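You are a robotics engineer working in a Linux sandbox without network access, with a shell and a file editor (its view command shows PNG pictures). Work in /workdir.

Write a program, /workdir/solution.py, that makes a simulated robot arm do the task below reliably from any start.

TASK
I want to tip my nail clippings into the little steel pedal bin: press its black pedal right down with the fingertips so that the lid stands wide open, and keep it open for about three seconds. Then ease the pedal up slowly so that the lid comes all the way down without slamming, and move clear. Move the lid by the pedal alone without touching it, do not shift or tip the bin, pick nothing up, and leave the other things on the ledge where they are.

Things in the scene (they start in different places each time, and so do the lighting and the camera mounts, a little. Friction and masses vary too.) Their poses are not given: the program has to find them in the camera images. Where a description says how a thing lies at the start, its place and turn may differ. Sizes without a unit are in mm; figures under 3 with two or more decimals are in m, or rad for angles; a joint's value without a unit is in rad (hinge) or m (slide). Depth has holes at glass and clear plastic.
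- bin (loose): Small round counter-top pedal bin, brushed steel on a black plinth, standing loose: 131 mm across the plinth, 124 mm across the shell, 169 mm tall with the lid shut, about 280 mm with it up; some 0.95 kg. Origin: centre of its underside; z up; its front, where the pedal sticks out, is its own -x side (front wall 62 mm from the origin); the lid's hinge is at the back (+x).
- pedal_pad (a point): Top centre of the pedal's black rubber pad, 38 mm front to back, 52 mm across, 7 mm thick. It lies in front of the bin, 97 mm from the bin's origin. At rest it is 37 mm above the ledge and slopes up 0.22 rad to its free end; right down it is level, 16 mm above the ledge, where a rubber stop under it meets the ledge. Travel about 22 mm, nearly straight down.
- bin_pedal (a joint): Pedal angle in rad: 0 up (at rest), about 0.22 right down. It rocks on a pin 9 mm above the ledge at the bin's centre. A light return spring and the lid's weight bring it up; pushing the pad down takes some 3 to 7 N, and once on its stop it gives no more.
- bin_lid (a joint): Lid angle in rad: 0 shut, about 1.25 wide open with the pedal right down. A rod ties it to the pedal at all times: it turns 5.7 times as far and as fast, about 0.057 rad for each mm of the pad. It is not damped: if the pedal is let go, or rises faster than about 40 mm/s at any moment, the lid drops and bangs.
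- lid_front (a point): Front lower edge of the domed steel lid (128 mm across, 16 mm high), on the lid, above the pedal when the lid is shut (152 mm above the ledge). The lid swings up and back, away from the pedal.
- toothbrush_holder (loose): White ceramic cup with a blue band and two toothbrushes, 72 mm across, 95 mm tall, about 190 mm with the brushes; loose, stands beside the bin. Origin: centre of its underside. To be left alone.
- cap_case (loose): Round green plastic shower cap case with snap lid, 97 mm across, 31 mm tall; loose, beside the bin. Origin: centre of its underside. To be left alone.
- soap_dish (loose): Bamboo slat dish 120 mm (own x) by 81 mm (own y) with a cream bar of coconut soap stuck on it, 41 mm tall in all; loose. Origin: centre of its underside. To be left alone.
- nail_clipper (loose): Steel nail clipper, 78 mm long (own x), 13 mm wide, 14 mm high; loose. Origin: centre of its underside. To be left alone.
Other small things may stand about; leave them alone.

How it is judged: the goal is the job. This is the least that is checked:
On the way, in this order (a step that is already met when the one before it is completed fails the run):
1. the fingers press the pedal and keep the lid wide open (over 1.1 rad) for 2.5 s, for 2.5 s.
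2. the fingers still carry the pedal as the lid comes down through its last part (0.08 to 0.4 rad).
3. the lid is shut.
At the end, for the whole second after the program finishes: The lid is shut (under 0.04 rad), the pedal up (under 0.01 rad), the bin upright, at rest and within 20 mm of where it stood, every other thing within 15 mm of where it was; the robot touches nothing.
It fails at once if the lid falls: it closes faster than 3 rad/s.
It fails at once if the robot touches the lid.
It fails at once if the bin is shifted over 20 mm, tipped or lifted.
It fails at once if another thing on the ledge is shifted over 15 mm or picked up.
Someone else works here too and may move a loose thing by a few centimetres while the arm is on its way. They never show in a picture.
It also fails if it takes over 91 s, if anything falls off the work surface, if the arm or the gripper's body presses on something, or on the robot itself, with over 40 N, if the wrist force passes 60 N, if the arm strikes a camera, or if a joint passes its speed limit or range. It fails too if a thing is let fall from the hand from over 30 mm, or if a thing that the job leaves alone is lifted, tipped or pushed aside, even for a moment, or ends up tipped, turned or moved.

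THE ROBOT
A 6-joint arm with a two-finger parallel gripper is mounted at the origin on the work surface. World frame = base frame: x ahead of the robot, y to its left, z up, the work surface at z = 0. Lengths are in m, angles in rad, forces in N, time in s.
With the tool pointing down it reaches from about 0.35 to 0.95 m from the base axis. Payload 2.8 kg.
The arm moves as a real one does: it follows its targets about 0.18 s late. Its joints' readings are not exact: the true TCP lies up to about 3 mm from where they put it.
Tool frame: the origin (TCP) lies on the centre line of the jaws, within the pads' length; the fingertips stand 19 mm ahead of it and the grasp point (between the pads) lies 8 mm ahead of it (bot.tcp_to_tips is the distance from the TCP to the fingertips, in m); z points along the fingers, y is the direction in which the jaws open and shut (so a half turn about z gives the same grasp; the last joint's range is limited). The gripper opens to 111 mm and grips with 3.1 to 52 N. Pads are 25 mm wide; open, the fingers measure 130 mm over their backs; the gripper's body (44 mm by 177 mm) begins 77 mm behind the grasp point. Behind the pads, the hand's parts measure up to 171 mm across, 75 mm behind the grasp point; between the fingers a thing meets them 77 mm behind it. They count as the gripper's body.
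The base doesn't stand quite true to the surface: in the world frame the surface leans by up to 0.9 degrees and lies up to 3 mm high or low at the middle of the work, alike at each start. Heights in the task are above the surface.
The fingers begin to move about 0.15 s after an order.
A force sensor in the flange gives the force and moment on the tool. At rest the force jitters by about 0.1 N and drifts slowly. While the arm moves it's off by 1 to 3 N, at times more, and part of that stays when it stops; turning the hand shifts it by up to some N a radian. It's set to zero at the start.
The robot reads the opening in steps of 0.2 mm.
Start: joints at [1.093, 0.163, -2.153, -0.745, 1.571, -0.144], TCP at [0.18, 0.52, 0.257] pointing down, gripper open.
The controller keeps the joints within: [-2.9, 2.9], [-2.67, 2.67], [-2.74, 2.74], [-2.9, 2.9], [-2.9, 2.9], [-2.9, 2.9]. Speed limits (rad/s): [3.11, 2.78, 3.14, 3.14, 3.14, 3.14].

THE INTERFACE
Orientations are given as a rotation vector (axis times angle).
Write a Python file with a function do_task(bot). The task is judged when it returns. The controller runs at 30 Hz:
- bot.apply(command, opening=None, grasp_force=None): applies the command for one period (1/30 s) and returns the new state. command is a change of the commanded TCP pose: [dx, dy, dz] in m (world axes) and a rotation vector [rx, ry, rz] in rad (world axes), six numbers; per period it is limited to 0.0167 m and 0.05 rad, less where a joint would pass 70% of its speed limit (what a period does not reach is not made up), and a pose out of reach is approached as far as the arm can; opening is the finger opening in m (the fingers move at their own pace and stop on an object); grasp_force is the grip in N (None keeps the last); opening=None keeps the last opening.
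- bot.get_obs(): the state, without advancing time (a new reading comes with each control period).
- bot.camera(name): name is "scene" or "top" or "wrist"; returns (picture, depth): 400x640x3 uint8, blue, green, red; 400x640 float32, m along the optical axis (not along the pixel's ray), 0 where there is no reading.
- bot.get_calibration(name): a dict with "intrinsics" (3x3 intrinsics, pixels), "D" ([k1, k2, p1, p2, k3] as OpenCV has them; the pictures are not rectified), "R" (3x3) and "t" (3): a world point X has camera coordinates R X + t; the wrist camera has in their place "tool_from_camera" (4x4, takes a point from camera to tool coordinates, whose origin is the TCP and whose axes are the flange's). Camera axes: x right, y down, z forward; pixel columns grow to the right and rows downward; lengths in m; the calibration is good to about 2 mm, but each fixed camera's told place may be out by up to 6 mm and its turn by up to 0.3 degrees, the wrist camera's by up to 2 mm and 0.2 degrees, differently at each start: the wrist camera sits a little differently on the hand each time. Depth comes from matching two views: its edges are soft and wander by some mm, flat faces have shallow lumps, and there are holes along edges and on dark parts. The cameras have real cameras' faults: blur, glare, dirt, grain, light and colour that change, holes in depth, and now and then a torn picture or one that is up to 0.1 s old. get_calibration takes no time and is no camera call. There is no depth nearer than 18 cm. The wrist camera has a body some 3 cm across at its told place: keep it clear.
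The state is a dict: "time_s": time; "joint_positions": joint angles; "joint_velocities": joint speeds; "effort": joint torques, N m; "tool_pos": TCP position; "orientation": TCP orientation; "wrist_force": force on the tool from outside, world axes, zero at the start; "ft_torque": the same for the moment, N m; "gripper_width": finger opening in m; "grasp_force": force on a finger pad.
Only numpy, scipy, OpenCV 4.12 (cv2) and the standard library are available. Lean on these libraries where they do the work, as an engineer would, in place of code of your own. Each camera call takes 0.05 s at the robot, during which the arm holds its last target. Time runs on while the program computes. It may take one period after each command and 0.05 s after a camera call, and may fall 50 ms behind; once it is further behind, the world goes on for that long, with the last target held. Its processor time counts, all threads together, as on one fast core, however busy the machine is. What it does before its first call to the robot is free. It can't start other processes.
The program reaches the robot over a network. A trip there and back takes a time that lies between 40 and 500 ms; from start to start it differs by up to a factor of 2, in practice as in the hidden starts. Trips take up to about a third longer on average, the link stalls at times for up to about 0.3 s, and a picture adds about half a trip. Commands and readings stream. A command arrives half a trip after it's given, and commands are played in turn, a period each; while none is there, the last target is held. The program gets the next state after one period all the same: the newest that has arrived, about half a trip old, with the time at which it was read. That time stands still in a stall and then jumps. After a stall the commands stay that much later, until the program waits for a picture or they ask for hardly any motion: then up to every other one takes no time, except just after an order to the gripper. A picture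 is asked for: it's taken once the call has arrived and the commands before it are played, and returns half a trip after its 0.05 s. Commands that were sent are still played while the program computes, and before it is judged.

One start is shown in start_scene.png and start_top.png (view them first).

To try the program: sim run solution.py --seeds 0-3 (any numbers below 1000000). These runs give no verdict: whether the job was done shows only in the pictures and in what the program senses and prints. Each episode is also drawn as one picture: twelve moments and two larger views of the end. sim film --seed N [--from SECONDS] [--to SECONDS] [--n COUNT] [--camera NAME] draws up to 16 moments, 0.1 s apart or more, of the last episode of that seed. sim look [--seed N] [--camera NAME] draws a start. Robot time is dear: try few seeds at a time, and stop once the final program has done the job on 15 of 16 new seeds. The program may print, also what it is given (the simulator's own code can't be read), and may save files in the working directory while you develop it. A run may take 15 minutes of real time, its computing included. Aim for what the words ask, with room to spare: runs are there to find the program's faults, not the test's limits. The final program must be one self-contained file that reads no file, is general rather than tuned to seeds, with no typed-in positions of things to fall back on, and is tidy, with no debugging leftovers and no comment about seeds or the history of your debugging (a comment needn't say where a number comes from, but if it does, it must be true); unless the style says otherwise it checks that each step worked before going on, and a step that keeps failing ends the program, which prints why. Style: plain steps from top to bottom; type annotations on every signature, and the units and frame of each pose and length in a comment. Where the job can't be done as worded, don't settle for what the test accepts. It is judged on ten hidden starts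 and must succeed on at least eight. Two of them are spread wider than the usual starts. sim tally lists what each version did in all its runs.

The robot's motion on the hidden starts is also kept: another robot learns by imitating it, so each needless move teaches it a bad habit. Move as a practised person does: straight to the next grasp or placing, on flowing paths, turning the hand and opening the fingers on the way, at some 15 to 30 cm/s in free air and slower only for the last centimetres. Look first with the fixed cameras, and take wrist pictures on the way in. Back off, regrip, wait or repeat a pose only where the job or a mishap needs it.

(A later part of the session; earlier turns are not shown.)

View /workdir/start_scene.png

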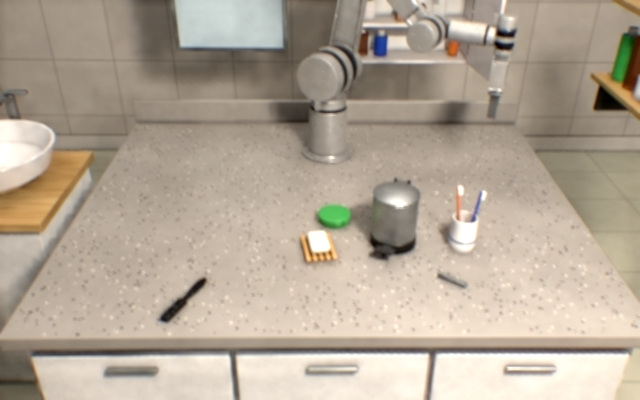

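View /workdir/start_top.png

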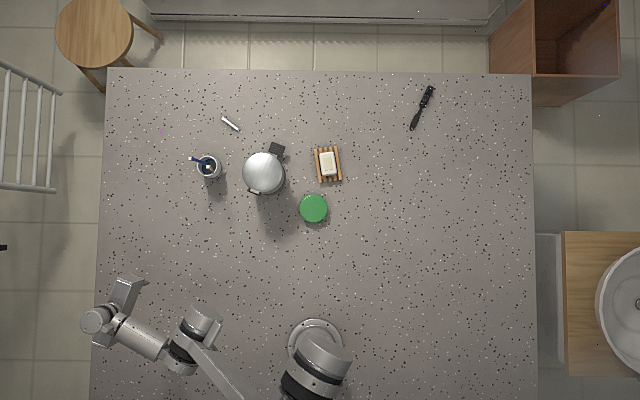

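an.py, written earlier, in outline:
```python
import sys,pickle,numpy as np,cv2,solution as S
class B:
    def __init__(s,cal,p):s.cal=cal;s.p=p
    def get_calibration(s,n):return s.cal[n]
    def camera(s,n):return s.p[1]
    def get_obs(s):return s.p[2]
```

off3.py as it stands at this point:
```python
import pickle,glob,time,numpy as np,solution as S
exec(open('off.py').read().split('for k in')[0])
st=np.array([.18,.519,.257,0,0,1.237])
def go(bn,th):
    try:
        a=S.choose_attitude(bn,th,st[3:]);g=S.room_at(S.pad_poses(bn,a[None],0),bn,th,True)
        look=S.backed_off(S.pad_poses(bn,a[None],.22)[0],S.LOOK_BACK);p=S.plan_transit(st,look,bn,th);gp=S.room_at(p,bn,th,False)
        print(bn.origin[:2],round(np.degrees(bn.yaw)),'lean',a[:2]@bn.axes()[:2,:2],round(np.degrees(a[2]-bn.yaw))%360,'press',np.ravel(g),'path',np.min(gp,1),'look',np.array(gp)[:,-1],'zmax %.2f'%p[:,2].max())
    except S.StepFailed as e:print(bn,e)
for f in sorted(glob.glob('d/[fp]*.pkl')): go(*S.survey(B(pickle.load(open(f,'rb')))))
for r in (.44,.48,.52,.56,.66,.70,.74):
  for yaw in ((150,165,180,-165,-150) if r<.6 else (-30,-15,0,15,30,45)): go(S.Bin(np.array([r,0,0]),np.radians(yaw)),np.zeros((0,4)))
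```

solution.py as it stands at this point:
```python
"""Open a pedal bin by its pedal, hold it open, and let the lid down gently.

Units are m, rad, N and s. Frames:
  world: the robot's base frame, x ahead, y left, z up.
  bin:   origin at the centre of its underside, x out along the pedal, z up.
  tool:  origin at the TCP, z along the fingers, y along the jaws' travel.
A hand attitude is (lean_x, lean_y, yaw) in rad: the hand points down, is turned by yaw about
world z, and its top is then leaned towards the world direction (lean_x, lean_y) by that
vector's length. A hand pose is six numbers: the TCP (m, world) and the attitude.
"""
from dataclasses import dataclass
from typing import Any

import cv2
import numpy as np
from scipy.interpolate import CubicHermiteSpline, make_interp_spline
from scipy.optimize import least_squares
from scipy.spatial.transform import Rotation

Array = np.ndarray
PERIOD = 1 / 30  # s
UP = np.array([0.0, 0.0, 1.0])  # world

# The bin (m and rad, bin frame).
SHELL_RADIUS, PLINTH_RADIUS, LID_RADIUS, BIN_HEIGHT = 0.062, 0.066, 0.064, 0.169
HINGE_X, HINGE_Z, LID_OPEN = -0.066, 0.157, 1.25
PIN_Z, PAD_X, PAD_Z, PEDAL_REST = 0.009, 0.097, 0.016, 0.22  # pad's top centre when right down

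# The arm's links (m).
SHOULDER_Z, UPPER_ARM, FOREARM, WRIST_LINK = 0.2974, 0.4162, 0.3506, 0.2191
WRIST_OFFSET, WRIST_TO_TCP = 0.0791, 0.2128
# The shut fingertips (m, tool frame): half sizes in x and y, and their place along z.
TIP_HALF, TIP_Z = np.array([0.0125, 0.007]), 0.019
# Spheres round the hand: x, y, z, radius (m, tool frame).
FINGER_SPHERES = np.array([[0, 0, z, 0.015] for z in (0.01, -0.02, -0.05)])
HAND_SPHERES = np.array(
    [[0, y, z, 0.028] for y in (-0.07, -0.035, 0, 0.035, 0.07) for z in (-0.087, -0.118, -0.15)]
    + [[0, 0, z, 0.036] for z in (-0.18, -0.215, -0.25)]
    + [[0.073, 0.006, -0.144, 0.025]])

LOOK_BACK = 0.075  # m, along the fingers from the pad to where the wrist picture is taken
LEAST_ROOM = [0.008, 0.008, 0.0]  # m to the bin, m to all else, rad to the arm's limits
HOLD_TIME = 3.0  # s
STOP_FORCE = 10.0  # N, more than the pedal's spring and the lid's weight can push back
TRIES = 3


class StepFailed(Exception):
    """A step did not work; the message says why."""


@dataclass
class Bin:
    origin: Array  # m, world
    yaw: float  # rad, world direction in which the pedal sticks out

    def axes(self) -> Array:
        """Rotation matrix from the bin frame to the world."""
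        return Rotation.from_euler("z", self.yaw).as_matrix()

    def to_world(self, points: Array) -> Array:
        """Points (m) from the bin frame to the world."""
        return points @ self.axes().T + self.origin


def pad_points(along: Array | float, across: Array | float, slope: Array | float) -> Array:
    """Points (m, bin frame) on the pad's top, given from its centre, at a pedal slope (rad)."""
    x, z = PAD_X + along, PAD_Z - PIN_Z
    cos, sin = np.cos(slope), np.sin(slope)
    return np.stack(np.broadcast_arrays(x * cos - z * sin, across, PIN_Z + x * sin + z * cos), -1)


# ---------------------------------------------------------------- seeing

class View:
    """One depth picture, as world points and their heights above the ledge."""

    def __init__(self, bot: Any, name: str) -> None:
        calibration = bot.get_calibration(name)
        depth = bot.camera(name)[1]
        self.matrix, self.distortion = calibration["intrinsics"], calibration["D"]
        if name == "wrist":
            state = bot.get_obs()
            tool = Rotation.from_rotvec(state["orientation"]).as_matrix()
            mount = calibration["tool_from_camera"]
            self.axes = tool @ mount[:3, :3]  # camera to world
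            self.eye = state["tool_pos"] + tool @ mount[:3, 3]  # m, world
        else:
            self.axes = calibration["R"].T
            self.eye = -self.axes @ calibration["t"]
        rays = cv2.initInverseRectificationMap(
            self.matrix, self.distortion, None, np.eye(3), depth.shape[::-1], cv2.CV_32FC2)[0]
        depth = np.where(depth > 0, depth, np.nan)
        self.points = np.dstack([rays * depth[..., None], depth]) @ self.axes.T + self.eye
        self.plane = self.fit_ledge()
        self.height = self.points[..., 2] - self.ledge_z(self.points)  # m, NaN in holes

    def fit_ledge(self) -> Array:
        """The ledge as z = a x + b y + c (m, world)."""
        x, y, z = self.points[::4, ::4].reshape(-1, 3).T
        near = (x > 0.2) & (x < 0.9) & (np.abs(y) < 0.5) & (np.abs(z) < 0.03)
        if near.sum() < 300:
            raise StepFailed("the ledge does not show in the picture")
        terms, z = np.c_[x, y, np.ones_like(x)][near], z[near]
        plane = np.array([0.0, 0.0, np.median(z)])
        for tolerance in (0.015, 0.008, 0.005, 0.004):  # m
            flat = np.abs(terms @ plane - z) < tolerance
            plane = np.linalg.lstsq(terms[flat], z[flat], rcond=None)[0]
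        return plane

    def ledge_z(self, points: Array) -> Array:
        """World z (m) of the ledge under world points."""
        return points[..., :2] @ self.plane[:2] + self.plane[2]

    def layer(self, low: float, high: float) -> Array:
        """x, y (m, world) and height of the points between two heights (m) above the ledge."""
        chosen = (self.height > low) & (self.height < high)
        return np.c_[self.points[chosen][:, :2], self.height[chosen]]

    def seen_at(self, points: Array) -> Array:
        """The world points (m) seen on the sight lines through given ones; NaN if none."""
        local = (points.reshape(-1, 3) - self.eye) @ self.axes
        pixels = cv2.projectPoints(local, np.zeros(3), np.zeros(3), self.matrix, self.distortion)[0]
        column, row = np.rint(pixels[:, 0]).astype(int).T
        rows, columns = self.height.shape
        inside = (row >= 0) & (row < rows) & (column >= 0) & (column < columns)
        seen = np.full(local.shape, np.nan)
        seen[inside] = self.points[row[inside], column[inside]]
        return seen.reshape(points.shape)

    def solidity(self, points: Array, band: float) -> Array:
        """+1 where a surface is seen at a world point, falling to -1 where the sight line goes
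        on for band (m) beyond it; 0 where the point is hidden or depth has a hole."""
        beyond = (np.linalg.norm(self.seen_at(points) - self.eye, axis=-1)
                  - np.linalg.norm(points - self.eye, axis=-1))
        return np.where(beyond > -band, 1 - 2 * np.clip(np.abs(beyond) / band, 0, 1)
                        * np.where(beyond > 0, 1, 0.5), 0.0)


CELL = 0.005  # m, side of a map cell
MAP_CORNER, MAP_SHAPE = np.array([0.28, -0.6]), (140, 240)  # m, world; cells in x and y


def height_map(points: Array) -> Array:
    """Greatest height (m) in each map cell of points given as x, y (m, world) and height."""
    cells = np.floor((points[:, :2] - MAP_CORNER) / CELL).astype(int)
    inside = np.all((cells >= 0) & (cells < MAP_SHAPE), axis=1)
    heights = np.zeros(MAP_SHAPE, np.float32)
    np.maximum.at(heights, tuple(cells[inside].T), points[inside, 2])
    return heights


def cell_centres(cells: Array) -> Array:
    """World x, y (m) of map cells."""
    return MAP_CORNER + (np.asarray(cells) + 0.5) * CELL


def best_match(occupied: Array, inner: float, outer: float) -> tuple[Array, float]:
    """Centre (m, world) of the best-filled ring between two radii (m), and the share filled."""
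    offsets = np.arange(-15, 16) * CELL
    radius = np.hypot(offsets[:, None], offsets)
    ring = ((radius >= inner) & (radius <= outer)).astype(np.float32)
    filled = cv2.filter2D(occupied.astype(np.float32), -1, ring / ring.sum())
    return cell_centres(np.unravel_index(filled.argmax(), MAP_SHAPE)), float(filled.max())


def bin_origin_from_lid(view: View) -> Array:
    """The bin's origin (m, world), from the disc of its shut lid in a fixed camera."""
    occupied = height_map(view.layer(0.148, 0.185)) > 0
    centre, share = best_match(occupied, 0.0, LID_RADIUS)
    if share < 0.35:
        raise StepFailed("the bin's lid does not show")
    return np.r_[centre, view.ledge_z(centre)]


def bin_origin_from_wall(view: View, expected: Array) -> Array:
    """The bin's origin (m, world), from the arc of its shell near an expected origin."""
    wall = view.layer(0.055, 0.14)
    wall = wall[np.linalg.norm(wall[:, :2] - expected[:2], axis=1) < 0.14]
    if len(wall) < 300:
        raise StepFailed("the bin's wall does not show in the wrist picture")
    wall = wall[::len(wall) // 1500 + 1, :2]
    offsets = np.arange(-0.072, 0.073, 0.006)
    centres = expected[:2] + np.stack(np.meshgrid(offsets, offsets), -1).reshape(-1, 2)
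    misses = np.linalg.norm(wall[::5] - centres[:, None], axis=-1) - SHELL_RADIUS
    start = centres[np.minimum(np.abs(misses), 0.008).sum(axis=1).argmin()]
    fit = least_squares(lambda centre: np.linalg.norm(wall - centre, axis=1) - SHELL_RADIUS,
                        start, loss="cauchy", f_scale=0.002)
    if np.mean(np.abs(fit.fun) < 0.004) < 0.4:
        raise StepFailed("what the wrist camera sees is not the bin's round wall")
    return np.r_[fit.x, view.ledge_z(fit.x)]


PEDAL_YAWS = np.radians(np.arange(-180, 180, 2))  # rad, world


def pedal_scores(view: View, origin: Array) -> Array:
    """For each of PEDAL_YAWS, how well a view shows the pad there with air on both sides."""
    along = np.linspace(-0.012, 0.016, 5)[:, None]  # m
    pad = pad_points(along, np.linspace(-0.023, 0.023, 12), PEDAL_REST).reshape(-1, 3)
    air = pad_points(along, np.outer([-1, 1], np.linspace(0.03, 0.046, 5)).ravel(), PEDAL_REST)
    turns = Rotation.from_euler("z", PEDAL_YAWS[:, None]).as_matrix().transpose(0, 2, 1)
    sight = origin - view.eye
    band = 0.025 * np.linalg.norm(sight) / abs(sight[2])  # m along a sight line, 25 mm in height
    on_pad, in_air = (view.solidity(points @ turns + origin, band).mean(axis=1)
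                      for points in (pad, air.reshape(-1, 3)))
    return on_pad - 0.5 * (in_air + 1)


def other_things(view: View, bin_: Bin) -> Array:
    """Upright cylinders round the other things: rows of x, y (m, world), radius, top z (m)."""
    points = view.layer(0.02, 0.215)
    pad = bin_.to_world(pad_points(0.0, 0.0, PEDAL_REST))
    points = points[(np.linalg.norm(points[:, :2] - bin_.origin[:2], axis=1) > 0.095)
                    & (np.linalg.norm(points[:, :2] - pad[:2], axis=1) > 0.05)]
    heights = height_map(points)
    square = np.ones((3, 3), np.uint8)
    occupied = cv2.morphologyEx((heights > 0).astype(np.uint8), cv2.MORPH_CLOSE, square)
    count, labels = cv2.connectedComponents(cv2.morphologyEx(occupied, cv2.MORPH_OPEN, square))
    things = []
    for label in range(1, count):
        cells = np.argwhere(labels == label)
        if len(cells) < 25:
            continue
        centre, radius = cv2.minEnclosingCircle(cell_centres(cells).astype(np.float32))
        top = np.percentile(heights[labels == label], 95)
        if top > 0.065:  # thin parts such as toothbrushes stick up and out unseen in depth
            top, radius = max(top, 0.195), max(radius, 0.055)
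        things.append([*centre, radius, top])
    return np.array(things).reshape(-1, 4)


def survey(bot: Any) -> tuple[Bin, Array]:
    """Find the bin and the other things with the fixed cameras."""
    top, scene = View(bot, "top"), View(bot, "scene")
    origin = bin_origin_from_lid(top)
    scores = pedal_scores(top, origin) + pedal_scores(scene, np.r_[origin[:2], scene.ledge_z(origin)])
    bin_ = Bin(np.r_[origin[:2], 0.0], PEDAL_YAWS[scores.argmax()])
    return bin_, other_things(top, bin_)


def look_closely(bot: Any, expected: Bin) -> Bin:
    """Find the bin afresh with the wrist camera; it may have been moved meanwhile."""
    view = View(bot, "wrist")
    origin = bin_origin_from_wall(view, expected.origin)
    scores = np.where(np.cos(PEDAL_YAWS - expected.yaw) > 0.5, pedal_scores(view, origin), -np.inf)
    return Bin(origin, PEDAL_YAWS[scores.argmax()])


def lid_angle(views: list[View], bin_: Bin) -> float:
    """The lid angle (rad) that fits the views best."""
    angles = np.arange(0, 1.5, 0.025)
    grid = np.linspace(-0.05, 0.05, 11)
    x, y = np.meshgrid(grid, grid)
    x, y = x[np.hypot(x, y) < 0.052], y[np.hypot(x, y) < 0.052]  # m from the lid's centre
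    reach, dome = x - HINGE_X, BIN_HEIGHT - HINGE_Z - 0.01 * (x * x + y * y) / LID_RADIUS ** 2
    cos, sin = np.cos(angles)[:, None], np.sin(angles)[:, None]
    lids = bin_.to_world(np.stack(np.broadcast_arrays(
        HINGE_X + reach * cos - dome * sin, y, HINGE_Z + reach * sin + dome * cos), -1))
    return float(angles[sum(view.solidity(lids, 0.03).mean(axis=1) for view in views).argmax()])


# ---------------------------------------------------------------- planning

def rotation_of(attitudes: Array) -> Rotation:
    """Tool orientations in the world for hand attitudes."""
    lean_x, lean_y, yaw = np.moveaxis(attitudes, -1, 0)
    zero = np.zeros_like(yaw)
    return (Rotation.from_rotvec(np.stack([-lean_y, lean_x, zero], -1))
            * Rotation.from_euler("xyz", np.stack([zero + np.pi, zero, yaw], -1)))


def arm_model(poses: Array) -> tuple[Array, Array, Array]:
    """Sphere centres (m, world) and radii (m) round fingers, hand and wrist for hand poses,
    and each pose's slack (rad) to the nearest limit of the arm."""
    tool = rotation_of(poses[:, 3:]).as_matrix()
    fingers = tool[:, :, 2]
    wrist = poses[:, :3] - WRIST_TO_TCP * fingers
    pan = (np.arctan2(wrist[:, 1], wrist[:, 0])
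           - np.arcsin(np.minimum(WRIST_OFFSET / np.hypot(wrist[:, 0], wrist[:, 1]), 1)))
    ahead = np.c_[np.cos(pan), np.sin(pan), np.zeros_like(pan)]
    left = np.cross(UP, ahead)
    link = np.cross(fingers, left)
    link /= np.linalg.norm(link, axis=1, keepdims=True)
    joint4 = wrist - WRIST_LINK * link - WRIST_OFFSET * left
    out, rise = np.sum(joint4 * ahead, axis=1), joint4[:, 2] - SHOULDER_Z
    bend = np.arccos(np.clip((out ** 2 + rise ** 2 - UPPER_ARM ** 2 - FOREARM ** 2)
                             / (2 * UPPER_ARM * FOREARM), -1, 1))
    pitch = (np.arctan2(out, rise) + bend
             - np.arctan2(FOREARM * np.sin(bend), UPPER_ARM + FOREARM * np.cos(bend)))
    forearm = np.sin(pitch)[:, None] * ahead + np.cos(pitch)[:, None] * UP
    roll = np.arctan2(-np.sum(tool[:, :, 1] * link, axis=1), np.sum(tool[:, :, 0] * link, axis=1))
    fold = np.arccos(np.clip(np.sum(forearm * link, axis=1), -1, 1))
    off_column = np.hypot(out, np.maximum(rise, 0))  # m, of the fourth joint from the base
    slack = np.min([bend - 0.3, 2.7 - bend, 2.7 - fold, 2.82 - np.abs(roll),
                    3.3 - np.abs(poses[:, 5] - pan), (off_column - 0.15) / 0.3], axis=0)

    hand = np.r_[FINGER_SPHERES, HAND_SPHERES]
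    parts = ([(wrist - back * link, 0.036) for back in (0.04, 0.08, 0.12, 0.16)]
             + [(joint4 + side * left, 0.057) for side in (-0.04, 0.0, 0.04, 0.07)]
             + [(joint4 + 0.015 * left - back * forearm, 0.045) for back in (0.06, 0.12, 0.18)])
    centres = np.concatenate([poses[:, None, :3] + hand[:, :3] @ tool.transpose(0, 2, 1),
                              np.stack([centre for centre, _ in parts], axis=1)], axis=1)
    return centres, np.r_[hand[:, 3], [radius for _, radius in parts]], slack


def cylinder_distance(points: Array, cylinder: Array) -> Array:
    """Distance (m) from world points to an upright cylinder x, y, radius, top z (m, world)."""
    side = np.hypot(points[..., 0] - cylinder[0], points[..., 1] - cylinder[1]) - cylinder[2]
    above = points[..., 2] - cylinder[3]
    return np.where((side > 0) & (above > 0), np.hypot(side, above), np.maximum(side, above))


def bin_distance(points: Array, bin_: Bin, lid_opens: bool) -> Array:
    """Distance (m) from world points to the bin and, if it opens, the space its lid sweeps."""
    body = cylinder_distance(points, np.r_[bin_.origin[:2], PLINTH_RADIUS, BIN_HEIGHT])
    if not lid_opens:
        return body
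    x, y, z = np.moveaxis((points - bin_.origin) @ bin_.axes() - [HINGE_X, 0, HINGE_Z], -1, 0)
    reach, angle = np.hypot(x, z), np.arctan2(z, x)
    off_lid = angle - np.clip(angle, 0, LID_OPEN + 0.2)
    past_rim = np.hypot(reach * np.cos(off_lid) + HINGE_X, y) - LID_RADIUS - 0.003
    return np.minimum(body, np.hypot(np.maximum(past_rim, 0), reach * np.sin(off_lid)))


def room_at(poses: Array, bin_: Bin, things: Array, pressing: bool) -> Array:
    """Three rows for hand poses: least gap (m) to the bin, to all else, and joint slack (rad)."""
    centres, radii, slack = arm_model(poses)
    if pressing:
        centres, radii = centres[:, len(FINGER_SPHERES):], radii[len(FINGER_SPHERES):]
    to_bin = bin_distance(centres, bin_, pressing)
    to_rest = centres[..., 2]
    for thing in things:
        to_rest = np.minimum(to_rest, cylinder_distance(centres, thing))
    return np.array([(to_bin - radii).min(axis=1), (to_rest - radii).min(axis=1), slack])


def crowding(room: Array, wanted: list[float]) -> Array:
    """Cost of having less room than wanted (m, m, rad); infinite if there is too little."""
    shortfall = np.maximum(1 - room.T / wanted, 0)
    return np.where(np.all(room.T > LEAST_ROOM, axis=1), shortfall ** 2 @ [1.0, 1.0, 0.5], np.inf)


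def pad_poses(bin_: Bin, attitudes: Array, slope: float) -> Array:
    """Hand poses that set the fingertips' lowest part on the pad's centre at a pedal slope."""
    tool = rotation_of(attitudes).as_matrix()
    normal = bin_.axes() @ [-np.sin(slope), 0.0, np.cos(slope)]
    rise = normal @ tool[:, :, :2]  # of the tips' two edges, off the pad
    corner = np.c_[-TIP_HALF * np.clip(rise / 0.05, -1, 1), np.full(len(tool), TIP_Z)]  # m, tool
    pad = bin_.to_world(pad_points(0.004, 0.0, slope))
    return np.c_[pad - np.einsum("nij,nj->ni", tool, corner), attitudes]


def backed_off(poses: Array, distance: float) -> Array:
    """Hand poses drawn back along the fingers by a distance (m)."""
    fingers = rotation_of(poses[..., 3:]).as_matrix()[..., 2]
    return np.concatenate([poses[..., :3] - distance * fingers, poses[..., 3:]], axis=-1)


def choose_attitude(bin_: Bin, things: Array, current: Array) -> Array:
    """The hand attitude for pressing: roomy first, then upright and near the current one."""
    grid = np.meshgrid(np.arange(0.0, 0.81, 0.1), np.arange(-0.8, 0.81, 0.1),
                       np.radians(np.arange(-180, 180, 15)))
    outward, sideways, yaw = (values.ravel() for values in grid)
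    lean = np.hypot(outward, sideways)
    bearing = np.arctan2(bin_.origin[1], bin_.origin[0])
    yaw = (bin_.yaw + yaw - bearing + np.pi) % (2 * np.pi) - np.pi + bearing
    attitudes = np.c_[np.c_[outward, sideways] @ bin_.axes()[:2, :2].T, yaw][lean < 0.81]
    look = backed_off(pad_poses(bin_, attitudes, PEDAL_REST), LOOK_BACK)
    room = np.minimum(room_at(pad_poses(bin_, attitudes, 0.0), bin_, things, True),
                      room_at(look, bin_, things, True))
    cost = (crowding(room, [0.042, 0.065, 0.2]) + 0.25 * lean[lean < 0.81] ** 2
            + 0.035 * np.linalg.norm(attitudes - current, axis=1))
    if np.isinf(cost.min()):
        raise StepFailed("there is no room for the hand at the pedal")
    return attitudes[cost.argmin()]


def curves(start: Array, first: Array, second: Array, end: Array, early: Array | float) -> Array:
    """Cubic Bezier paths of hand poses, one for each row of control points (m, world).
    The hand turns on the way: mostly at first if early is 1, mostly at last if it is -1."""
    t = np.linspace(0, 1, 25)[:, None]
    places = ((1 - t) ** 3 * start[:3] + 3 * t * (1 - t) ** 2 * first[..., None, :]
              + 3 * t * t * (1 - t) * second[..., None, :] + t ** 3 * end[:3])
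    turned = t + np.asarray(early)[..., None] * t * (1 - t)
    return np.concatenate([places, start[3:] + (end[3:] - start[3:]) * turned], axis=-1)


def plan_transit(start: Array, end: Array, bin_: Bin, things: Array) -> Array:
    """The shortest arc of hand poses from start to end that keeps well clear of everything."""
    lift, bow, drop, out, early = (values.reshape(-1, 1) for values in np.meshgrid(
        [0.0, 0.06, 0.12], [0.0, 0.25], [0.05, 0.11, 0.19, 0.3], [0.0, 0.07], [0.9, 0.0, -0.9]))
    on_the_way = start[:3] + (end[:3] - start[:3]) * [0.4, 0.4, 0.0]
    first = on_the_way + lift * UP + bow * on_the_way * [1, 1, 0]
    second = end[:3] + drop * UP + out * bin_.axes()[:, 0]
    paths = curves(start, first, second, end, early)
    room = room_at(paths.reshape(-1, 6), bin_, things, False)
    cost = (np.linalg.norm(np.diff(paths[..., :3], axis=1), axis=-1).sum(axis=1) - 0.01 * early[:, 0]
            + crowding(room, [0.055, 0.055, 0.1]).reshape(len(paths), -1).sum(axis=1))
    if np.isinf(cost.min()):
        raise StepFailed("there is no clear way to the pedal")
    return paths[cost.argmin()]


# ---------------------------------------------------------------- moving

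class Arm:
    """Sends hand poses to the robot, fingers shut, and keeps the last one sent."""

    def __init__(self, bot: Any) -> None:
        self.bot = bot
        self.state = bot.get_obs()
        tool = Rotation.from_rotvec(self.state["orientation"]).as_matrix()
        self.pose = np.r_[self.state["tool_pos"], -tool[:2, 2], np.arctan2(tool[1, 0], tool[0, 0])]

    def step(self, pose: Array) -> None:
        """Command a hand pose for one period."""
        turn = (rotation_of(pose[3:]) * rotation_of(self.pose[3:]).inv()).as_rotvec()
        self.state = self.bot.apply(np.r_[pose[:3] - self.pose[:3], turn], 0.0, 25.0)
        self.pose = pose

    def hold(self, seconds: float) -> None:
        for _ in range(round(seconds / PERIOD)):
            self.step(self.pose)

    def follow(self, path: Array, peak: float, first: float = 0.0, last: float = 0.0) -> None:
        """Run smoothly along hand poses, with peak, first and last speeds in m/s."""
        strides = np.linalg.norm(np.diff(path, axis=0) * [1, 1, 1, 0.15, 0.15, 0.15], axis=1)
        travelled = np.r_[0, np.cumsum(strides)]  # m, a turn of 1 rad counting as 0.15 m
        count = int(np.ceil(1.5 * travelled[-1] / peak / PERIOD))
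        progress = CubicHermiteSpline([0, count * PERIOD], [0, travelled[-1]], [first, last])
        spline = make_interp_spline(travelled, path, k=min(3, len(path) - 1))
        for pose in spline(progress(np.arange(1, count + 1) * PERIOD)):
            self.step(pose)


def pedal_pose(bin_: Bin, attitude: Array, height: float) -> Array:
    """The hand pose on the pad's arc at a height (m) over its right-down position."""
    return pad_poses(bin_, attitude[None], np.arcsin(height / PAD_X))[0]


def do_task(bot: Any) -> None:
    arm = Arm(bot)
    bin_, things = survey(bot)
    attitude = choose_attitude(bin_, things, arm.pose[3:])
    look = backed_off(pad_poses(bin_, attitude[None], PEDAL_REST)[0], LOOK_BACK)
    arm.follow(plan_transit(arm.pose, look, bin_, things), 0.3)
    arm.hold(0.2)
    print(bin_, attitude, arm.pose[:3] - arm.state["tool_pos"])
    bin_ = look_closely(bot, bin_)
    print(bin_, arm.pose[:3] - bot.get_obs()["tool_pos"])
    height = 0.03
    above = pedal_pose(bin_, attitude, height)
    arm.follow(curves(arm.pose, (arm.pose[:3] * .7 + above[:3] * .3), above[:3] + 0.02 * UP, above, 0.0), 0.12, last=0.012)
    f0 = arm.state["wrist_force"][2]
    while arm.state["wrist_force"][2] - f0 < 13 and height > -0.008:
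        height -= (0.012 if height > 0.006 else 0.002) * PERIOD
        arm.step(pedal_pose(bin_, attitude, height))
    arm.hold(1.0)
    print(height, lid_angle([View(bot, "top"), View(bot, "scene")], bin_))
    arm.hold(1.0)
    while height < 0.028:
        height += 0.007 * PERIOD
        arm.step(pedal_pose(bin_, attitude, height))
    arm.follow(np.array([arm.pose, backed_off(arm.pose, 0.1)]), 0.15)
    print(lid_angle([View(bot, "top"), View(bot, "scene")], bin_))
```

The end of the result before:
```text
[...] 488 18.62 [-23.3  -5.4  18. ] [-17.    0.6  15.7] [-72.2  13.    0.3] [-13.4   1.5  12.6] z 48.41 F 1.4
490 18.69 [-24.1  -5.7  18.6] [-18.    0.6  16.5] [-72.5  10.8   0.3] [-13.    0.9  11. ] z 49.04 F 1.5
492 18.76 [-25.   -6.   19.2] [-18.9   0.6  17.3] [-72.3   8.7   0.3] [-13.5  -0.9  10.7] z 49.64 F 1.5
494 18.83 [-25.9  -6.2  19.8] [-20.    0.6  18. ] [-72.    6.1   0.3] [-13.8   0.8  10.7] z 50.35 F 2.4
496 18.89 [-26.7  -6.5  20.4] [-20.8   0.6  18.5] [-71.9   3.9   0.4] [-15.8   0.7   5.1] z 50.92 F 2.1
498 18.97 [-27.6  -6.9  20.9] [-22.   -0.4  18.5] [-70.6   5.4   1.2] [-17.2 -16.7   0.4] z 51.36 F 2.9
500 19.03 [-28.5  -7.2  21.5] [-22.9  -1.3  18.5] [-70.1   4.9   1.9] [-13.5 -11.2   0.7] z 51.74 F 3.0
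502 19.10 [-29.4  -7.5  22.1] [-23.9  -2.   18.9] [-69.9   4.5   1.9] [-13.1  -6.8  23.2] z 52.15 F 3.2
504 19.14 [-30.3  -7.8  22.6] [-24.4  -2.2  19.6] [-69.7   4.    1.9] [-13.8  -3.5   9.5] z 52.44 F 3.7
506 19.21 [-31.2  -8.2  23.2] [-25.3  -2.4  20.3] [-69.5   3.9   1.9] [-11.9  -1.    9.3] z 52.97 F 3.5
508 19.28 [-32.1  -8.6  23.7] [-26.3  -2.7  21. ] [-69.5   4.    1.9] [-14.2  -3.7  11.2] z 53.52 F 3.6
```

```bash
cd /workdir; python3 - <<'E'
s=open('solution.py').read()
s=s[:s.index('    f0 = arm.state')]+'''    f0 = arm.state["wrist_force"][2]
    for mode,v in (('ramp',.007),('ramp',.003),('ramp',.0015),('deep',.003)):
        while arm.state["wrist_force"][2] - f0 < (9 if mode!='deep' else 20) and height > -0.008:
            height -= (0.012 if height > 0.004 else 0.003) * PERIOD
            arm.step(pedal_pose(bin_, attitude, height))
        arm.hold(1.0); h0=height; z0=arm.state['tool_pos'][2]; T=[];Z=[];H=[];F=arm.state["wrist_force"][2] - f0
        while height < 0.016 and arm.state['tool_pos'][2]<z0+.011:
            height += v * PERIOD
            arm.step(pedal_pose(bin_, attitude, height)); T.append(arm.state['time_s']);Z.append(arm.state['tool_pos'][2]-z0);H.append(height-h0)
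        for _ in range(15):
            arm.step(arm.pose); T.append(arm.state['time_s']);Z.append(arm.state['tool_pos'][2]-z0);H.append(height-h0)
        t,u=np.unique(T,return_index=True);vv=np.diff(np.array(Z)[u])/np.diff(t)
        print(mode,v,'F',F,'h0',h0,'vmax',np.sort(vv)[-4:].round(4),'at',H[u[vv.argmax()]])
    while height < 0.03:
        height += 0.007 * PERIOD
        arm.step(pedal_pose(bin_, attitude, height))
    arm.follow(np.array([arm.pose, backed_off(arm.pose, 0.067)]), 0.15)
    arm.hold(.3)
    print(look_closely(bot, bin_))
'''
open('dev.py','w').write(s+open('wrap.txt').read())
E
sim run dev.py --seeds 12
```

```text
seed 12: ran (54.14 s, 0.38 s of it while the program computed)
  peaks (forces smoothed over 0.04 s; joint_speed as a share of its limit): {'wrist_N': 32.38, 'joint_speed': 0.26}
  printed:
    tag 77169
    Bin(origin=array([0.6475, 0.0875, 0.    ]), yaw=np.float64(-0.8028514559173916)) [ 0.41679502 -0.43160388  1.81514242] [-0.00263356  0.00330975 -0.0166715 ]
    Bin(origin=array([0.65142301, 0.08130637, 0.00097423]), yaw=np.float64(-0.8377580409572782)) [-0.0004141   0.00224333 -0.00126528]
    ramp 0.007 F 17.385701032691436 h0 -0.005200000000000024 vmax [0.0268 0.0278 0.029  0.03  ] at 0.011900000000000003
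    ramp 0.003 F 18.706964506798194 h0 -0.0055333333333333476 vmax [0.0206 0.0218 0.0233 0.0234] at 0.0096
    ramp 0.0015 F 18.858382741054758 h0 -0.004633333333333337 vmax [0.0202 0.0226 0.0235 0.0242] at 0.008600000000000003
    deep 0.003 F 30.86508142031185 h0 -0.006583333333333357 vmax [0.0225 0.0237 0.0253 0.0255] at 0.011000000000000003
    Bin(origin=array([0.65506688, 0.07525156, 0.00350589]), yaw=np.float64(-0.8377580409572782))
seed 12 drawn, picture: /workdir/pics/film_27_12.png
1 run
```

```bash
cd /workdir; python3 - <<'E'
s=open('solution.py').read()
def rep(a,b):
    global s
    assert s.count(a)==1,a
    s=s.replace(a,b)
def cut(a,b,new=''):
    global s
    i=s.index(a);j=s.index(b,i) if b else len(s);s=s[:i]+new+s[j:]
cut('def lid_angle','# ---------------------------------------------------------------- planning')
cut('def survey','# ---------------------------------------------------------------- planning','''def best_yaw(scores: Array) -> float:
    """The one of PEDAL_YAWS (rad, world) whose score stands out."""
    best = scores.argmax()
    if scores[best] < np.median(scores) + 0.4:
        raise StepFailed("the pedal does not show")
    near_best = np.maximum(scores - scores[best] + 0.2, 0)
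    near_best[np.cos(PEDAL_YAWS - PEDAL_YAWS[best]) < 0.9] = 0
    return float(np.angle(near_best @ np.exp(1j * PEDAL_YAWS)))


def survey(bot: Any) -> tuple[Bin, Array]:
    """Find the bin and the other things with the fixed cameras."""
    top, scene = View(bot, "top"), View(bot, "scene")
    centre = bin_centre_from_lid(top)
    yaw = best_yaw(pedal_scores(top, centre) + pedal_scores(scene, centre))
    bin_ = Bin(np.r_[centre, 0.0], yaw)
    return bin_, other_things(top, bin_)


def look_closely(bot: Any, expected: Bin) -> Bin:
    """Find the bin and its raised pedal afresh with the wrist camera."""
    view = View(bot, "wrist")
    centre = bin_centre_from_wall(view, expected.origin[:2])
    scores = np.where(np.cos(PEDAL_YAWS - expected.yaw) > 0.3, pedal_scores(view, centre), -0.6)
    return Bin(np.r_[centre, view.ledge_z(centre)], best_yaw(scores))


''')
rep('''def bin_origin_from_lid(view: View) -> Array:
    """The bin's origin (m, world)''','''def bin_centre_from_lid(view: View) -> Array:
    """The bin's x, y (m, world)''')
cut('def best_match','def bin_centre_from_lid')
cut('    occupied = height_map(view.layer(0.148','def bin_origin_from_wall','''    occupied = (height_map(view.layer(0.148, 0.185)) > 0).astype(np.float32)
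    disc = cv2.circle(np.zeros((27, 27), np.float32), (13, 13), round(LID_RADIUS / CELL), 1, -1)
    filled = cv2.filter2D(occupied, -1, disc / disc.sum())
    if filled.max() < 0.45:
        raise StepFailed("the bin's lid does not show")
    return cell_centres(np.argwhere(filled > filled.max() - 0.02)).mean(axis=0)


''')
rep('''def bin_origin_from_wall(view: View, expected: Array) -> Array:
    """The bin's origin (m, world), from the arc of its shell near an expected origin."""''','''def bin_centre_from_wall(view: View, expected: Array) -> Array:
    """The bin's x, y (m, world), from the arc of its shell near the expected x, y."""''')
s=s.replace("expected[:2]","expected")
rep("return np.r_[fit.x, view.ledge_z(fit.x)]","return fit.x")
rep("def pedal_scores(view: View, origin: Array)","def pedal_scores(view: View, centre: Array)")
rep('''with air on both sides."""
''','''with air on both sides,
    if the bin stands at the given x, y (m, world)."""
    origin = np.r_[centre, view.ledge_z(centre)]
''')
rep("def backed_off(poses: Array, distance: float)","def backed_off(poses: Array, distance: Array | float)")
rep("def curves(",'''def standoff_pose(bin_: Bin, things: Array, attitude: Array, least: float) -> Array:
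    """A hand pose aimed at the pad from a distance (m) or more, with room for things to move."""
    back, out = (values.reshape(-1, 1) for values in np.meshgrid(
        least + np.arange(0, 0.11, 0.02), [0.0, 0.01, 0.02, 0.03]))  # m
    poses = backed_off(np.tile(pedal_pose(bin_, attitude, PAD_TRAVEL), (len(back), 1)), back)
    poses[:, :3] += out * bin_.axes()[:, 0]
    cost = crowding(room_at(poses, bin_, things, False), [0.06, 0.06, 0.1])
    return poses[(cost + 0.5 * back[:, 0] + 2.0 * out[:, 0]).argmin()]


def curves(''')
rep("def backed_off(",'''def pedal_pose(bin_: Bin, attitude: Array, height: float) -> Array:
    """The hand pose on the pad's arc at a height (m) over its right-down position."""
    return pad_poses(bin_, attitude[None], np.arcsin(height / PAD_X))[0]


def backed_off(''')
rep("\n\n# The arm's links","\nPAD_TRAVEL = 0.0215\n\n# The arm's links")
rep("STOP_FORCE = 10.0  # N, more than the pedal's spring and the lid's weight can push back","TOUCH_FORCE = 2.2  # N, less than it takes to move the pedal\nSTOP_FORCE = 8.5  # N, more than the pedal's spring and the lid's weight can push back\nABOVE_PAD = PAD_TRAVEL + 0.009  # m over the right-down position, where the press begins")
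cut('# ---------------------------------------------------------------- moving',None,'''# ---------------------------------------------------------------- moving

class Arm:
    """Sends hand poses to the robot, fingers shut, and keeps the last one sent."""

    def __init__(self, bot: Any) -> None:
        self.bot = bot
        self.state = bot.get_obs()
        tool = Rotation.from_rotvec(self.state["orientation"]).as_matrix()
        self.pose = np.r_[self.state["tool_pos"], -tool[:2, 2], np.arctan2(tool[1, 0], tool[0, 0])]
        self.forces = [self.state["wrist_force"]]  # N, world, one for each period

    def step(self, pose: Array) -> None:
        """Command a hand pose for one period."""
        turn = (rotation_of(pose[3:]) * rotation_of(self.pose[3:]).inv()).as_rotvec()
        self.state = self.bot.apply(np.r_[pose[:3] - self.pose[:3], turn], 0.0, 25.0)
        self.pose = pose
        self.forces.append(self.state["wrist_force"])

    def force(self, periods: int) -> Array:
        """The median force (N, world) on the tool over the last periods."""
        return np.median(self.forces[-periods:], axis=0)

    def hold(self, seconds: float) -> None:
        for _ in range(round(seconds / PERIOD)):
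            self.step(self.pose)

    def follow(self, path: Array, peak: float, first: float = 0.0, last: float = 0.0,
               most_force: float = 25.0) -> None:
        """Run smoothly along hand poses, with peak, first and last speeds in m/s;
        stop if the force on the tool changes by more than most_force (N)."""
        strides = np.linalg.norm(np.diff(path, axis=0) * [1, 1, 1, 0.2, 0.2, 0.2], axis=1)
        travelled = np.r_[0, np.cumsum(strides)]  # m, a turn of 1 rad counting as 0.2 m
        count = int(np.ceil(max(1.5 * travelled[-1] / peak, 0.6) / PERIOD))
        progress = CubicHermiteSpline([0, count * PERIOD], [0, travelled[-1]], [first, last])
        before = self.force(3)
        for pose in CubicSpline(travelled, path)(progress(np.arange(1, count + 1) * PERIOD)):
            self.step(pose)
            if np.linalg.norm(self.force(3) - before) > most_force:
                raise StepFailed("the hand met something on its way")


class Pedal:
    """The fingertips' work on the pedal. Heights are in m over the pad's right-down position,
    as the wrist camera gave it."""

    def __init__(self, arm: Arm, bin_: Bin, attitude: Array) -> None:
        self.arm, self.bin, self.attitude = arm, bin_, attitude
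        self.target = ABOVE_PAD  # commanded height
        self.lowest = ABOVE_PAD  # lowest height reached

    def height(self) -> float:
        """The height at which the arm reports the fingertips."""
        return self.target + self.arm.state["tool_pos"][2] - self.arm.pose[2]

    def move(self, speed: float) -> None:
        """Follow the pad's arc for one period at an upward speed (m/s)."""
        self.target += speed * PERIOD
        self.arm.step(pedal_pose(self.bin, self.attitude, self.target))
        self.lowest = min(self.lowest, self.height())

    def press(self) -> None:
        """Come down on the pad and push it onto its stop."""
        start, end = self.arm.pose, pedal_pose(self.bin, self.attitude, ABOVE_PAD)
        path = curves(start, (2 * start[:3] + end[:3]) / 3, end[:3] + 0.02 * UP, end, 0.5)
        self.arm.follow(path, 0.16, last=0.015, most_force=9.0)
        unloaded = self.arm.force(25)[2]
        touched = None  # height of first contact
        while (push := self.arm.force(3)[2] - unloaded) < STOP_FORCE:
            if touched is None and push > TOUCH_FORCE:
                touched = self.height()
            if touched is None and self.height() < 0.008:
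                raise StepFailed("the fingertips missed the pedal")
            if self.target < -0.013:
                raise StepFailed("the pedal met no stop")
            stop = 0.002 if touched is None else np.clip(touched - PAD_TRAVEL, -0.004, 0.006)
            self.move(-np.interp(self.target - stop, [0.0, 0.005], [0.0025, 0.015]))
        if self.height() > 0.007:
            raise StepFailed("the fingertips were stopped before the pedal was right down")

    def ease_up(self) -> None:
        """Carry the pedal up until the fingertips are off the pad. The arm's joints stick as
        they reverse and then catch up in a jerk, so the rise is slowest until that is over."""
        while (risen := self.height() - self.lowest) < PAD_TRAVEL + 0.003 and self.target < 0.045:
            self.move(np.interp(risen, [0.004, 0.008], [0.0035, 0.007]))

    def leave(self, things: Array, distance: float) -> None:
        """Draw the hand back from the pad by a distance (m) or more."""
        start, end = self.arm.pose, standoff_pose(self.bin, things, self.attitude, distance)
        path = curves(start, start[:3] + 0.02 * UP, (start[:3] + 2 * end[:3]) / 3, end, 0.0)
        self.arm.follow(path, 0.2, first=0.007)
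        self.arm.hold(SETTLE_TIME)


# ---------------------------------------------------------------- the job

def with_tries(step: Callable[[], Result]) -> Result:
    """Run a step again if it fails, a few times at most."""
    for _ in range(TRIES - 1):
        try:
            return step()
        except StepFailed as failure:
            print(f"Trying again: {failure}.")
    return step()


def go_to_pedal(arm: Arm, bin_: Bin, things: Array) -> tuple[Bin, Array]:
    """Bring the hand before the pedal and look again, as the bin may have been moved.
    Returns the bin as it stands now and the hand attitude for pressing."""
    for _ in range(TRIES):
        attitude = choose_attitude(bin_, things, arm.pose[3:])
        standoff = standoff_pose(bin_, things, attitude, LOOK_BACK)
        arm.follow(plan_transit(arm.pose, standoff, bin_, things), 0.3)
        arm.hold(SETTLE_TIME)
        bin_ = with_tries(lambda: look_closely(arm.bot, bin_))
        room = room_at(pedal_pose(bin_, attitude, 0.0)[None], bin_, things, True)
        if np.all(room[:, 0] > LEAST_ROOM):
            return bin_, attitude
    raise StepFailed("the hand finds no room at the pedal")


def work_the_bin(bot: Any) -> None:
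    arm = Arm(bot)

    # 1. Find the bin, its pedal and the other things with the fixed cameras.
    bin_, things = with_tries(lambda: survey(bot))

    # 2. Go to the pedal, shutting the fingers and turning the hand on the way.
    bin_, attitude = go_to_pedal(arm, bin_, things)
    print(bin_, attitude)

    # 3. Press the pedal onto its stop; after a miss, let go gently and look again.
    for tries_left in reversed(range(TRIES)):
        pedal = Pedal(arm, bin_, attitude)
        try:
            pedal.press()
            break
        except StepFailed as failure:
            pedal.ease_up()
            pedal.leave(things, LOOK_BACK)
            if not tries_left:
                raise
            print(f"Trying again: {failure}.")
            bin_ = with_tries(lambda: look_closely(bot, bin_))

    # 4. Keep the lid open.
    arm.hold(HOLD_TIME)

    # 5. Let the lid down and move clear.
    pedal.ease_up()
    pedal.leave(things, 0.15)

    # 6. Check that the pedal is up again, and with it the lid shut, and the bin in its place.
    after = with_tries(lambda: look_closely(bot, bin_))
    print(after)


def do_task(bot: Any) -> None:
    try:
        work_the_bin(bot)
    except StepFailed as failure:
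        print(f"Stopped: {failure}.")
''')
rep("make_interp_spline","CubicSpline")
rep("from typing import Any","from typing import Any, Callable, TypeVar")
rep("Array = np.ndarray\n","Array = np.ndarray\nResult = TypeVar(\"Result\")\n")
rep("HOLD_TIME = 3.0  # s","HOLD_TIME = 1.8  # s\nSETTLE_TIME = 0.2  # s for the arm to reach its target before a wrist picture")
open('solution.py','w').write(s)
w=open('wrap.txt').read().replace("    try: _inner(r)\n","    try:\n        _inner(r); r.camera('top')\n")
open('wrap.txt','w').write(w)
E
cat > off3.py <<'E'
import pickle,glob,time,numpy as np,solution as S
exec(open('off.py').read().split('for k in')[0])
st=np.array([.18,.519,.257,0,0,1.237])
def go(bn,th):
    try:
        a=S.choose_attitude(bn,th,st[3:]);g=S.room_at(S.pad_poses(bn,a[None],0),bn,th,True)
        look=S.standoff_pose(bn,th,a,S.LOOK_BACK);p=S.plan_transit(st,look,bn,th);gp=S.room_at(p,bn,th,False)
        print(bn.origin[:2],round(np.degrees(bn.yaw)),'lean',a[:2]@bn.axes()[:2,:2],round(np.degrees(a[2]-bn.yaw))%360,'press',np.ravel(g),'path',np.min(gp,1),'look',(look-S.pedal_pose(bn,a,.0215))[:3]@bn.axes(),'zmax %.2f'%p[:,2].max())
    except S.StepFailed as e:print(bn,e)
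for f in sorted(glob.glob('d/[fp]*.pkl')): go(*S.survey(B(pickle.load(open(f,'rb')))))
E
python3 off3.py
cat > rep.py <<'E'
import sys,pickle,numpy as np,cv2,solution as S
from an import B,load
np.set_printoptions(precision=1,suppress=True,linewidth=170)
rows=[]
for k in sys.argv[1:]:
    cal,L,P=load(k)
    c=np.array([l[0] for l in L]);p=np.array([l[1]['tool_pos'] for l in L]);F=np.array([l[1]['wrist_force'] for l in L]);t=np.array([l[1]['time_s'] for l in L])
    class BB(B):
        def camera(s,n):return [x for x in P if x[0]==n][0][1]
    b0,th=S.survey(BB(cal,P[0]));W=[x for x in P if x[0]=='wrist'];ims=[];bs=[];bn=b0
    for w in W:
        try: bn=S.look_closely(B(cal,w),bn)
        except S.StepFailed as e: print(e)
        bs.append(bn);v=S.View(B(cal,w),'wrist');im=w[1][0].copy();im=cv2.convertScaleAbs(im,alpha=1.4);im[w[1][1]==0]//=2
        def dr(Q,col):
            px=cv2.projectPoints((Q-v.eye)@v.axes,np.zeros(3),np.zeros(3),v.matrix,v.distortion)[0];cv2.polylines(im,[np.int32(px)],True,col)
        a=np.linspace(0,6.28,40);dr(bn.origin+np.c_[np.cos(a),np.sin(a),0*a]*.0655,(0,0,255));dr(bn.to_world(S.pad_points(np.array([-1,1,1,-1])*.019,np.array([-1,-1,1,1])*.026,.22)),(0,255,255));ims.append(im)
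        sc=S.pedal_scores(v,bn.origin[:2]);print('   score %.2f'%sc.max(),end='')
    print()
    i0=W[0][3];i1=W[-1][3];zs=p[i0:i1,2].min();im_=i0+p[i0:i1,2].argmin();f0=np.median(F[i0:i0+25],0)
    op=t[i0:i1][p[i0:i1,2]<zs+.003];on=t[i0:i1][p[i0:i1,2]<zs+.001]
    m=np.arange(im_,i1);m=m[p[m,2]<zs+.024];tt,u=np.unique(t[m],return_index=True);z=p[m[u],2];vv=(z[2:]-z[:-2])/(tt[2:]-tt[:-2])
    ld=i0+np.where(F[i0:i1,2]-f0[2]>2.2)[0]
    brk=m[p[m,2]>zs+.001][0]
    print(k,'reach %.2f'%np.hypot(*p[im_,:2]),'look-survey',(bs[0].origin-b0.origin)*1e3,'%.0f'%np.degrees(bs[0].yaw-b0.yaw),'after-look',(bs[-1].origin-bs[0].origin)*1e3,'%.0f'%np.degrees(bs[-1].yaw-bs[0].yaw),
      '| travel %.1f off %.1f open %.1f on %.1f vmax %.0f vend %.0f dead %.1f F'%((p[ld[0],2]-zs)*1e3,(p[ld[-1],2]-zs)*1e3,np.ptp(op),np.ptp(on),vv.max()*1e3,vv[z[1:-1]>zs+.015].max()*1e3,(c[brk,2]-c[i0:i1,2].min())*1e3),F[im_]-f0,'stop h %.1f'%((zs-bs[0].origin[2])*1e3))
    T=[x[1][0] for x in P if x[0]=='top'];g=[cv2.cvtColor(x,cv2.COLOR_BGR2GRAY) for x in (T[0],T[-1])]
    rows.append(np.hstack([ims[0][:,80:560],ims[-1][:,80:560],cv2.resize(np.dstack([g[0],g[1],g[1]])[60:290,170:470],(520,400))]))
cv2.imwrite('m.png',np.vstack(rows))
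E
cat solution.py wrap.txt > dev.py; sim run dev.py --seeds 2-6
```

```text
[0.555 0.144] -125 lean [0.6 0.2] 210 press [0.04  0.073 0.223] path [0.052 0.078 0.14 ] look [0.053 0.018 0.077] zmax 0.28
[0.579 0.052] -61 lean [ 0.6 -0. ] 150 press [0.04  0.064 0.854] path [0.055 0.085 0.307] look [ 0.054 -0.     0.078] zmax 0.27
[ 0.561 -0.019] 30 lean [ 0.7 -0.3] 330 press [0.041 0.06  0.881] path [0.06  0.091 0.532] look [ 0.048 -0.02   0.054] zmax 0.26
[0.602 0.217] 178 lean [ 0.4 -0.2] 345 press [0.037 0.083 0.314] path [0.055 0.129 0.17 ] look [ 0.044 -0.022  0.104] zmax 0.26
[0.577 0.001] 155 lean [ 0.4 -0.4] 345 press [0.042 0.066 0.253] path [0.06  0.117 0.174] look [ 0.044 -0.044  0.097] zmax 0.26
[0.617 0.024] -165 lean [0.5 0.5] 225 press [0.037 0.057 0.244] path [0.055 0.11  0.1  ] look [0.044 0.044 0.072] zmax 0.27
[ 0.572 -0.082] 101 lean [ 0.4 -0. ] 0 press [0.037 0.071 0.432] path [0.061 0.161 0.415] look [ 0.053 -0.     0.124] zmax 0.26
[ 0.566 -0.125] 119 lean [ 0.4 -0. ] 0 press [0.037 0.066 0.298] path [0.061 0.161 0.146] look [ 0.053 -0.     0.124] zmax 0.26
[0.591 0.005] -13 lean [0.7 0.1] 30 press [0.043 0.061 0.768] path [0.056 0.058 0.338] look [0.048 0.007 0.057] zmax 0.29
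[0.568 0.175] -11 lean [ 0.6 -0.2] 150 press [0.039 0.073 0.315] path [0.06  0.053 0.286] look [ 0.053 -0.018  0.077] zmax 0.27
[ 0.487 -0.045] -31 lean [ 0.6 -0.3] 135 press [0.036 0.065 0.469] path [0.054 0.06  0.269] look [ 0.053 -0.026  0.074] zmax 0.27
[0.545 0.097] 70 lean [0.4 0.4] 15 press [0.042 0.066 0.621] path [0.06  0.097 0.544] look [0.044 0.044 0.097] zmax 0.26
[ 0.62  -0.053] -48 lean [ 0.6 -0. ] 150 press [0.04  0.064 0.593] path [0.057 0.117 0.388] look [0.054 0.    0.078] zmax 0.30
[0.583 0.1  ] -158 lean [0.5 0.6] 225 press [0.041 0.068 0.168] path [0.056 0.105 0.099] look [0.043 0.051 0.067] zmax 0.27
[0.528 0.202] -48 lean [ 0.6 -0. ] 150 press [0.04  0.064 0.884] path [0.06  0.117 0.412] look [ 0.054 -0.     0.078] zmax 0.27
[0.648 0.088] -48 lean [ 0.6 -0. ] 150 press [0.04  0.064 0.754] path [0.053 0.117 0.414] look [ 0.054 -0.     0.078] zmax 0.27
[0.522 0.   ] 161 lean [ 0.3 -0.5] 315 press [0.021 0.05  0.105] path [0.061 0.075 0.161] look [ 0.038 -0.064  0.113] zmax 0.26
[ 0.554 -0.016] -175 lean [0.4 0.7] 240 press [0.026 0.049 0.093] path [0.057 0.096 0.102] look [0.034 0.06  0.066] zmax 0.32
[ 0.529 -0.029] 142 lean [ 0.4 -0.3] 330 press [0.033 0.057 0.143] path [0.055 0.129 0.155] look [ 0.044 -0.033  0.101] zmax 0.26
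[0.524 0.038] -136 lean [0.6 0.4] 225 press [0.041 0.068 0.192] path [0.054 0.057 0.095] look [0.041 0.027 0.056] zmax 0.30
[0.571 0.04 ] 71 lean [0.4 0.2] 0 press [0.036 0.065 0.687] path [0.062 0.093 0.544] look [0.052 0.026 0.122] zmax 0.26
[ 0.649 -0.045] 120 lean [ 0.4 -0. ] 0 press [0.037 0.066 0.531] path [0.061 0.161 0.373] look [0.053 0.    0.124] zmax 0.26
seed 2: ran (22.48 s, 0.36 s of it while the program computed)
  peaks (forces smoothed over 0.04 s; joint_speed as a share of its limit): {'wrist_N': 19.12, 'joint_speed': 0.27}
  printed:
    tag 6489
    Bin(origin=array([ 0.62313824, -0.0548312 , -0.00271276]), yaw=-0.8601140490426074) [ 0.39051769 -0.45551721  1.75591793]
    Bin(origin=array([ 0.62596716, -0.06282206, -0.00187616]), yaw=-0.864185807983428)
seed 3: ran (20.89 s, 0.36 s of it while the program computed)
  peaks (forces smoothed over 0.04 s; joint_speed as a share of its limit): {'wrist_N': 20.98, 'joint_speed': 0.32}
  printed:
    tag 96694
    Bin(origin=array([0.51922428, 0.04105169, 0.00128695]), yaw=-2.3352654930793335) [-0.15170153 -0.7049728   1.55623625]
    Bin(origin=array([0.51626523, 0.03531484, 0.00210662]), yaw=-2.3239550405295413)
seed 4: ran (19.36 s, 0.36 s of it while the program computed)
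  peaks (forces smoothed over 0.04 s; joint_speed as a share of its limit): {'wrist_N': 16.83, 'joint_speed': 0.33}
  printed:
    tag 30525
    Bin(origin=array([ 0.57862045,  0.00115966, -0.00088233]), yaw=2.733209463417137) [-0.20581024  0.52691759  2.46676565]
    Bin(origin=array([ 5.77827600e-01,  4.30017480e-03, -5.04982539e-04]), yaw=2.7201090963966266)
seed 5: ran (21.01 s, 0.34 s of it while the program computed)
  peaks (forces smoothed over 0.04 s; joint_speed as a share of its limit): {'wrist_N': 20.69, 'joint_speed': 0.29}
  printed:
    tag 7646
    Bin(origin=array([0.53234079, 0.20932082, 0.00289301]), yaw=-0.8519815955400529) [ 0.40075611 -0.44653615  1.77861721]
    Bin(origin=array([0.53947501, 0.19914238, 0.00564248]), yaw=-0.8533726948626457)
seed 6: ran (21.67 s, 0.33 s of it while the program computed)
  peaks (forces smoothed over 0.04 s; joint_speed as a share of its limit): {'wrist_N': 18.36, 'joint_speed': 0.31}
  printed:
    tag 32438
    Bin(origin=array([0.61955781, 0.0263595 , 0.00215902]), yaw=-2.8620340323355684) [-0.35551833 -0.61123376  1.04398583]
    Bin(origin=array([0.61844547, 0.02112677, 0.00222211]), yaw=-2.8589564675601706)
seed 2 drawn, picture: /workdir/pics/film_32_2.png
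seed 3 drawn, picture: /workdir/pics/film_32_3.png
seed 4 drawn, picture: /workdir/pics/film_32_4.png
seed 5 drawn, picture: /workdir/pics/film_32_5.png
seed 6 drawn, picture: /workdir/pics/film_32_6.png
5 run
```

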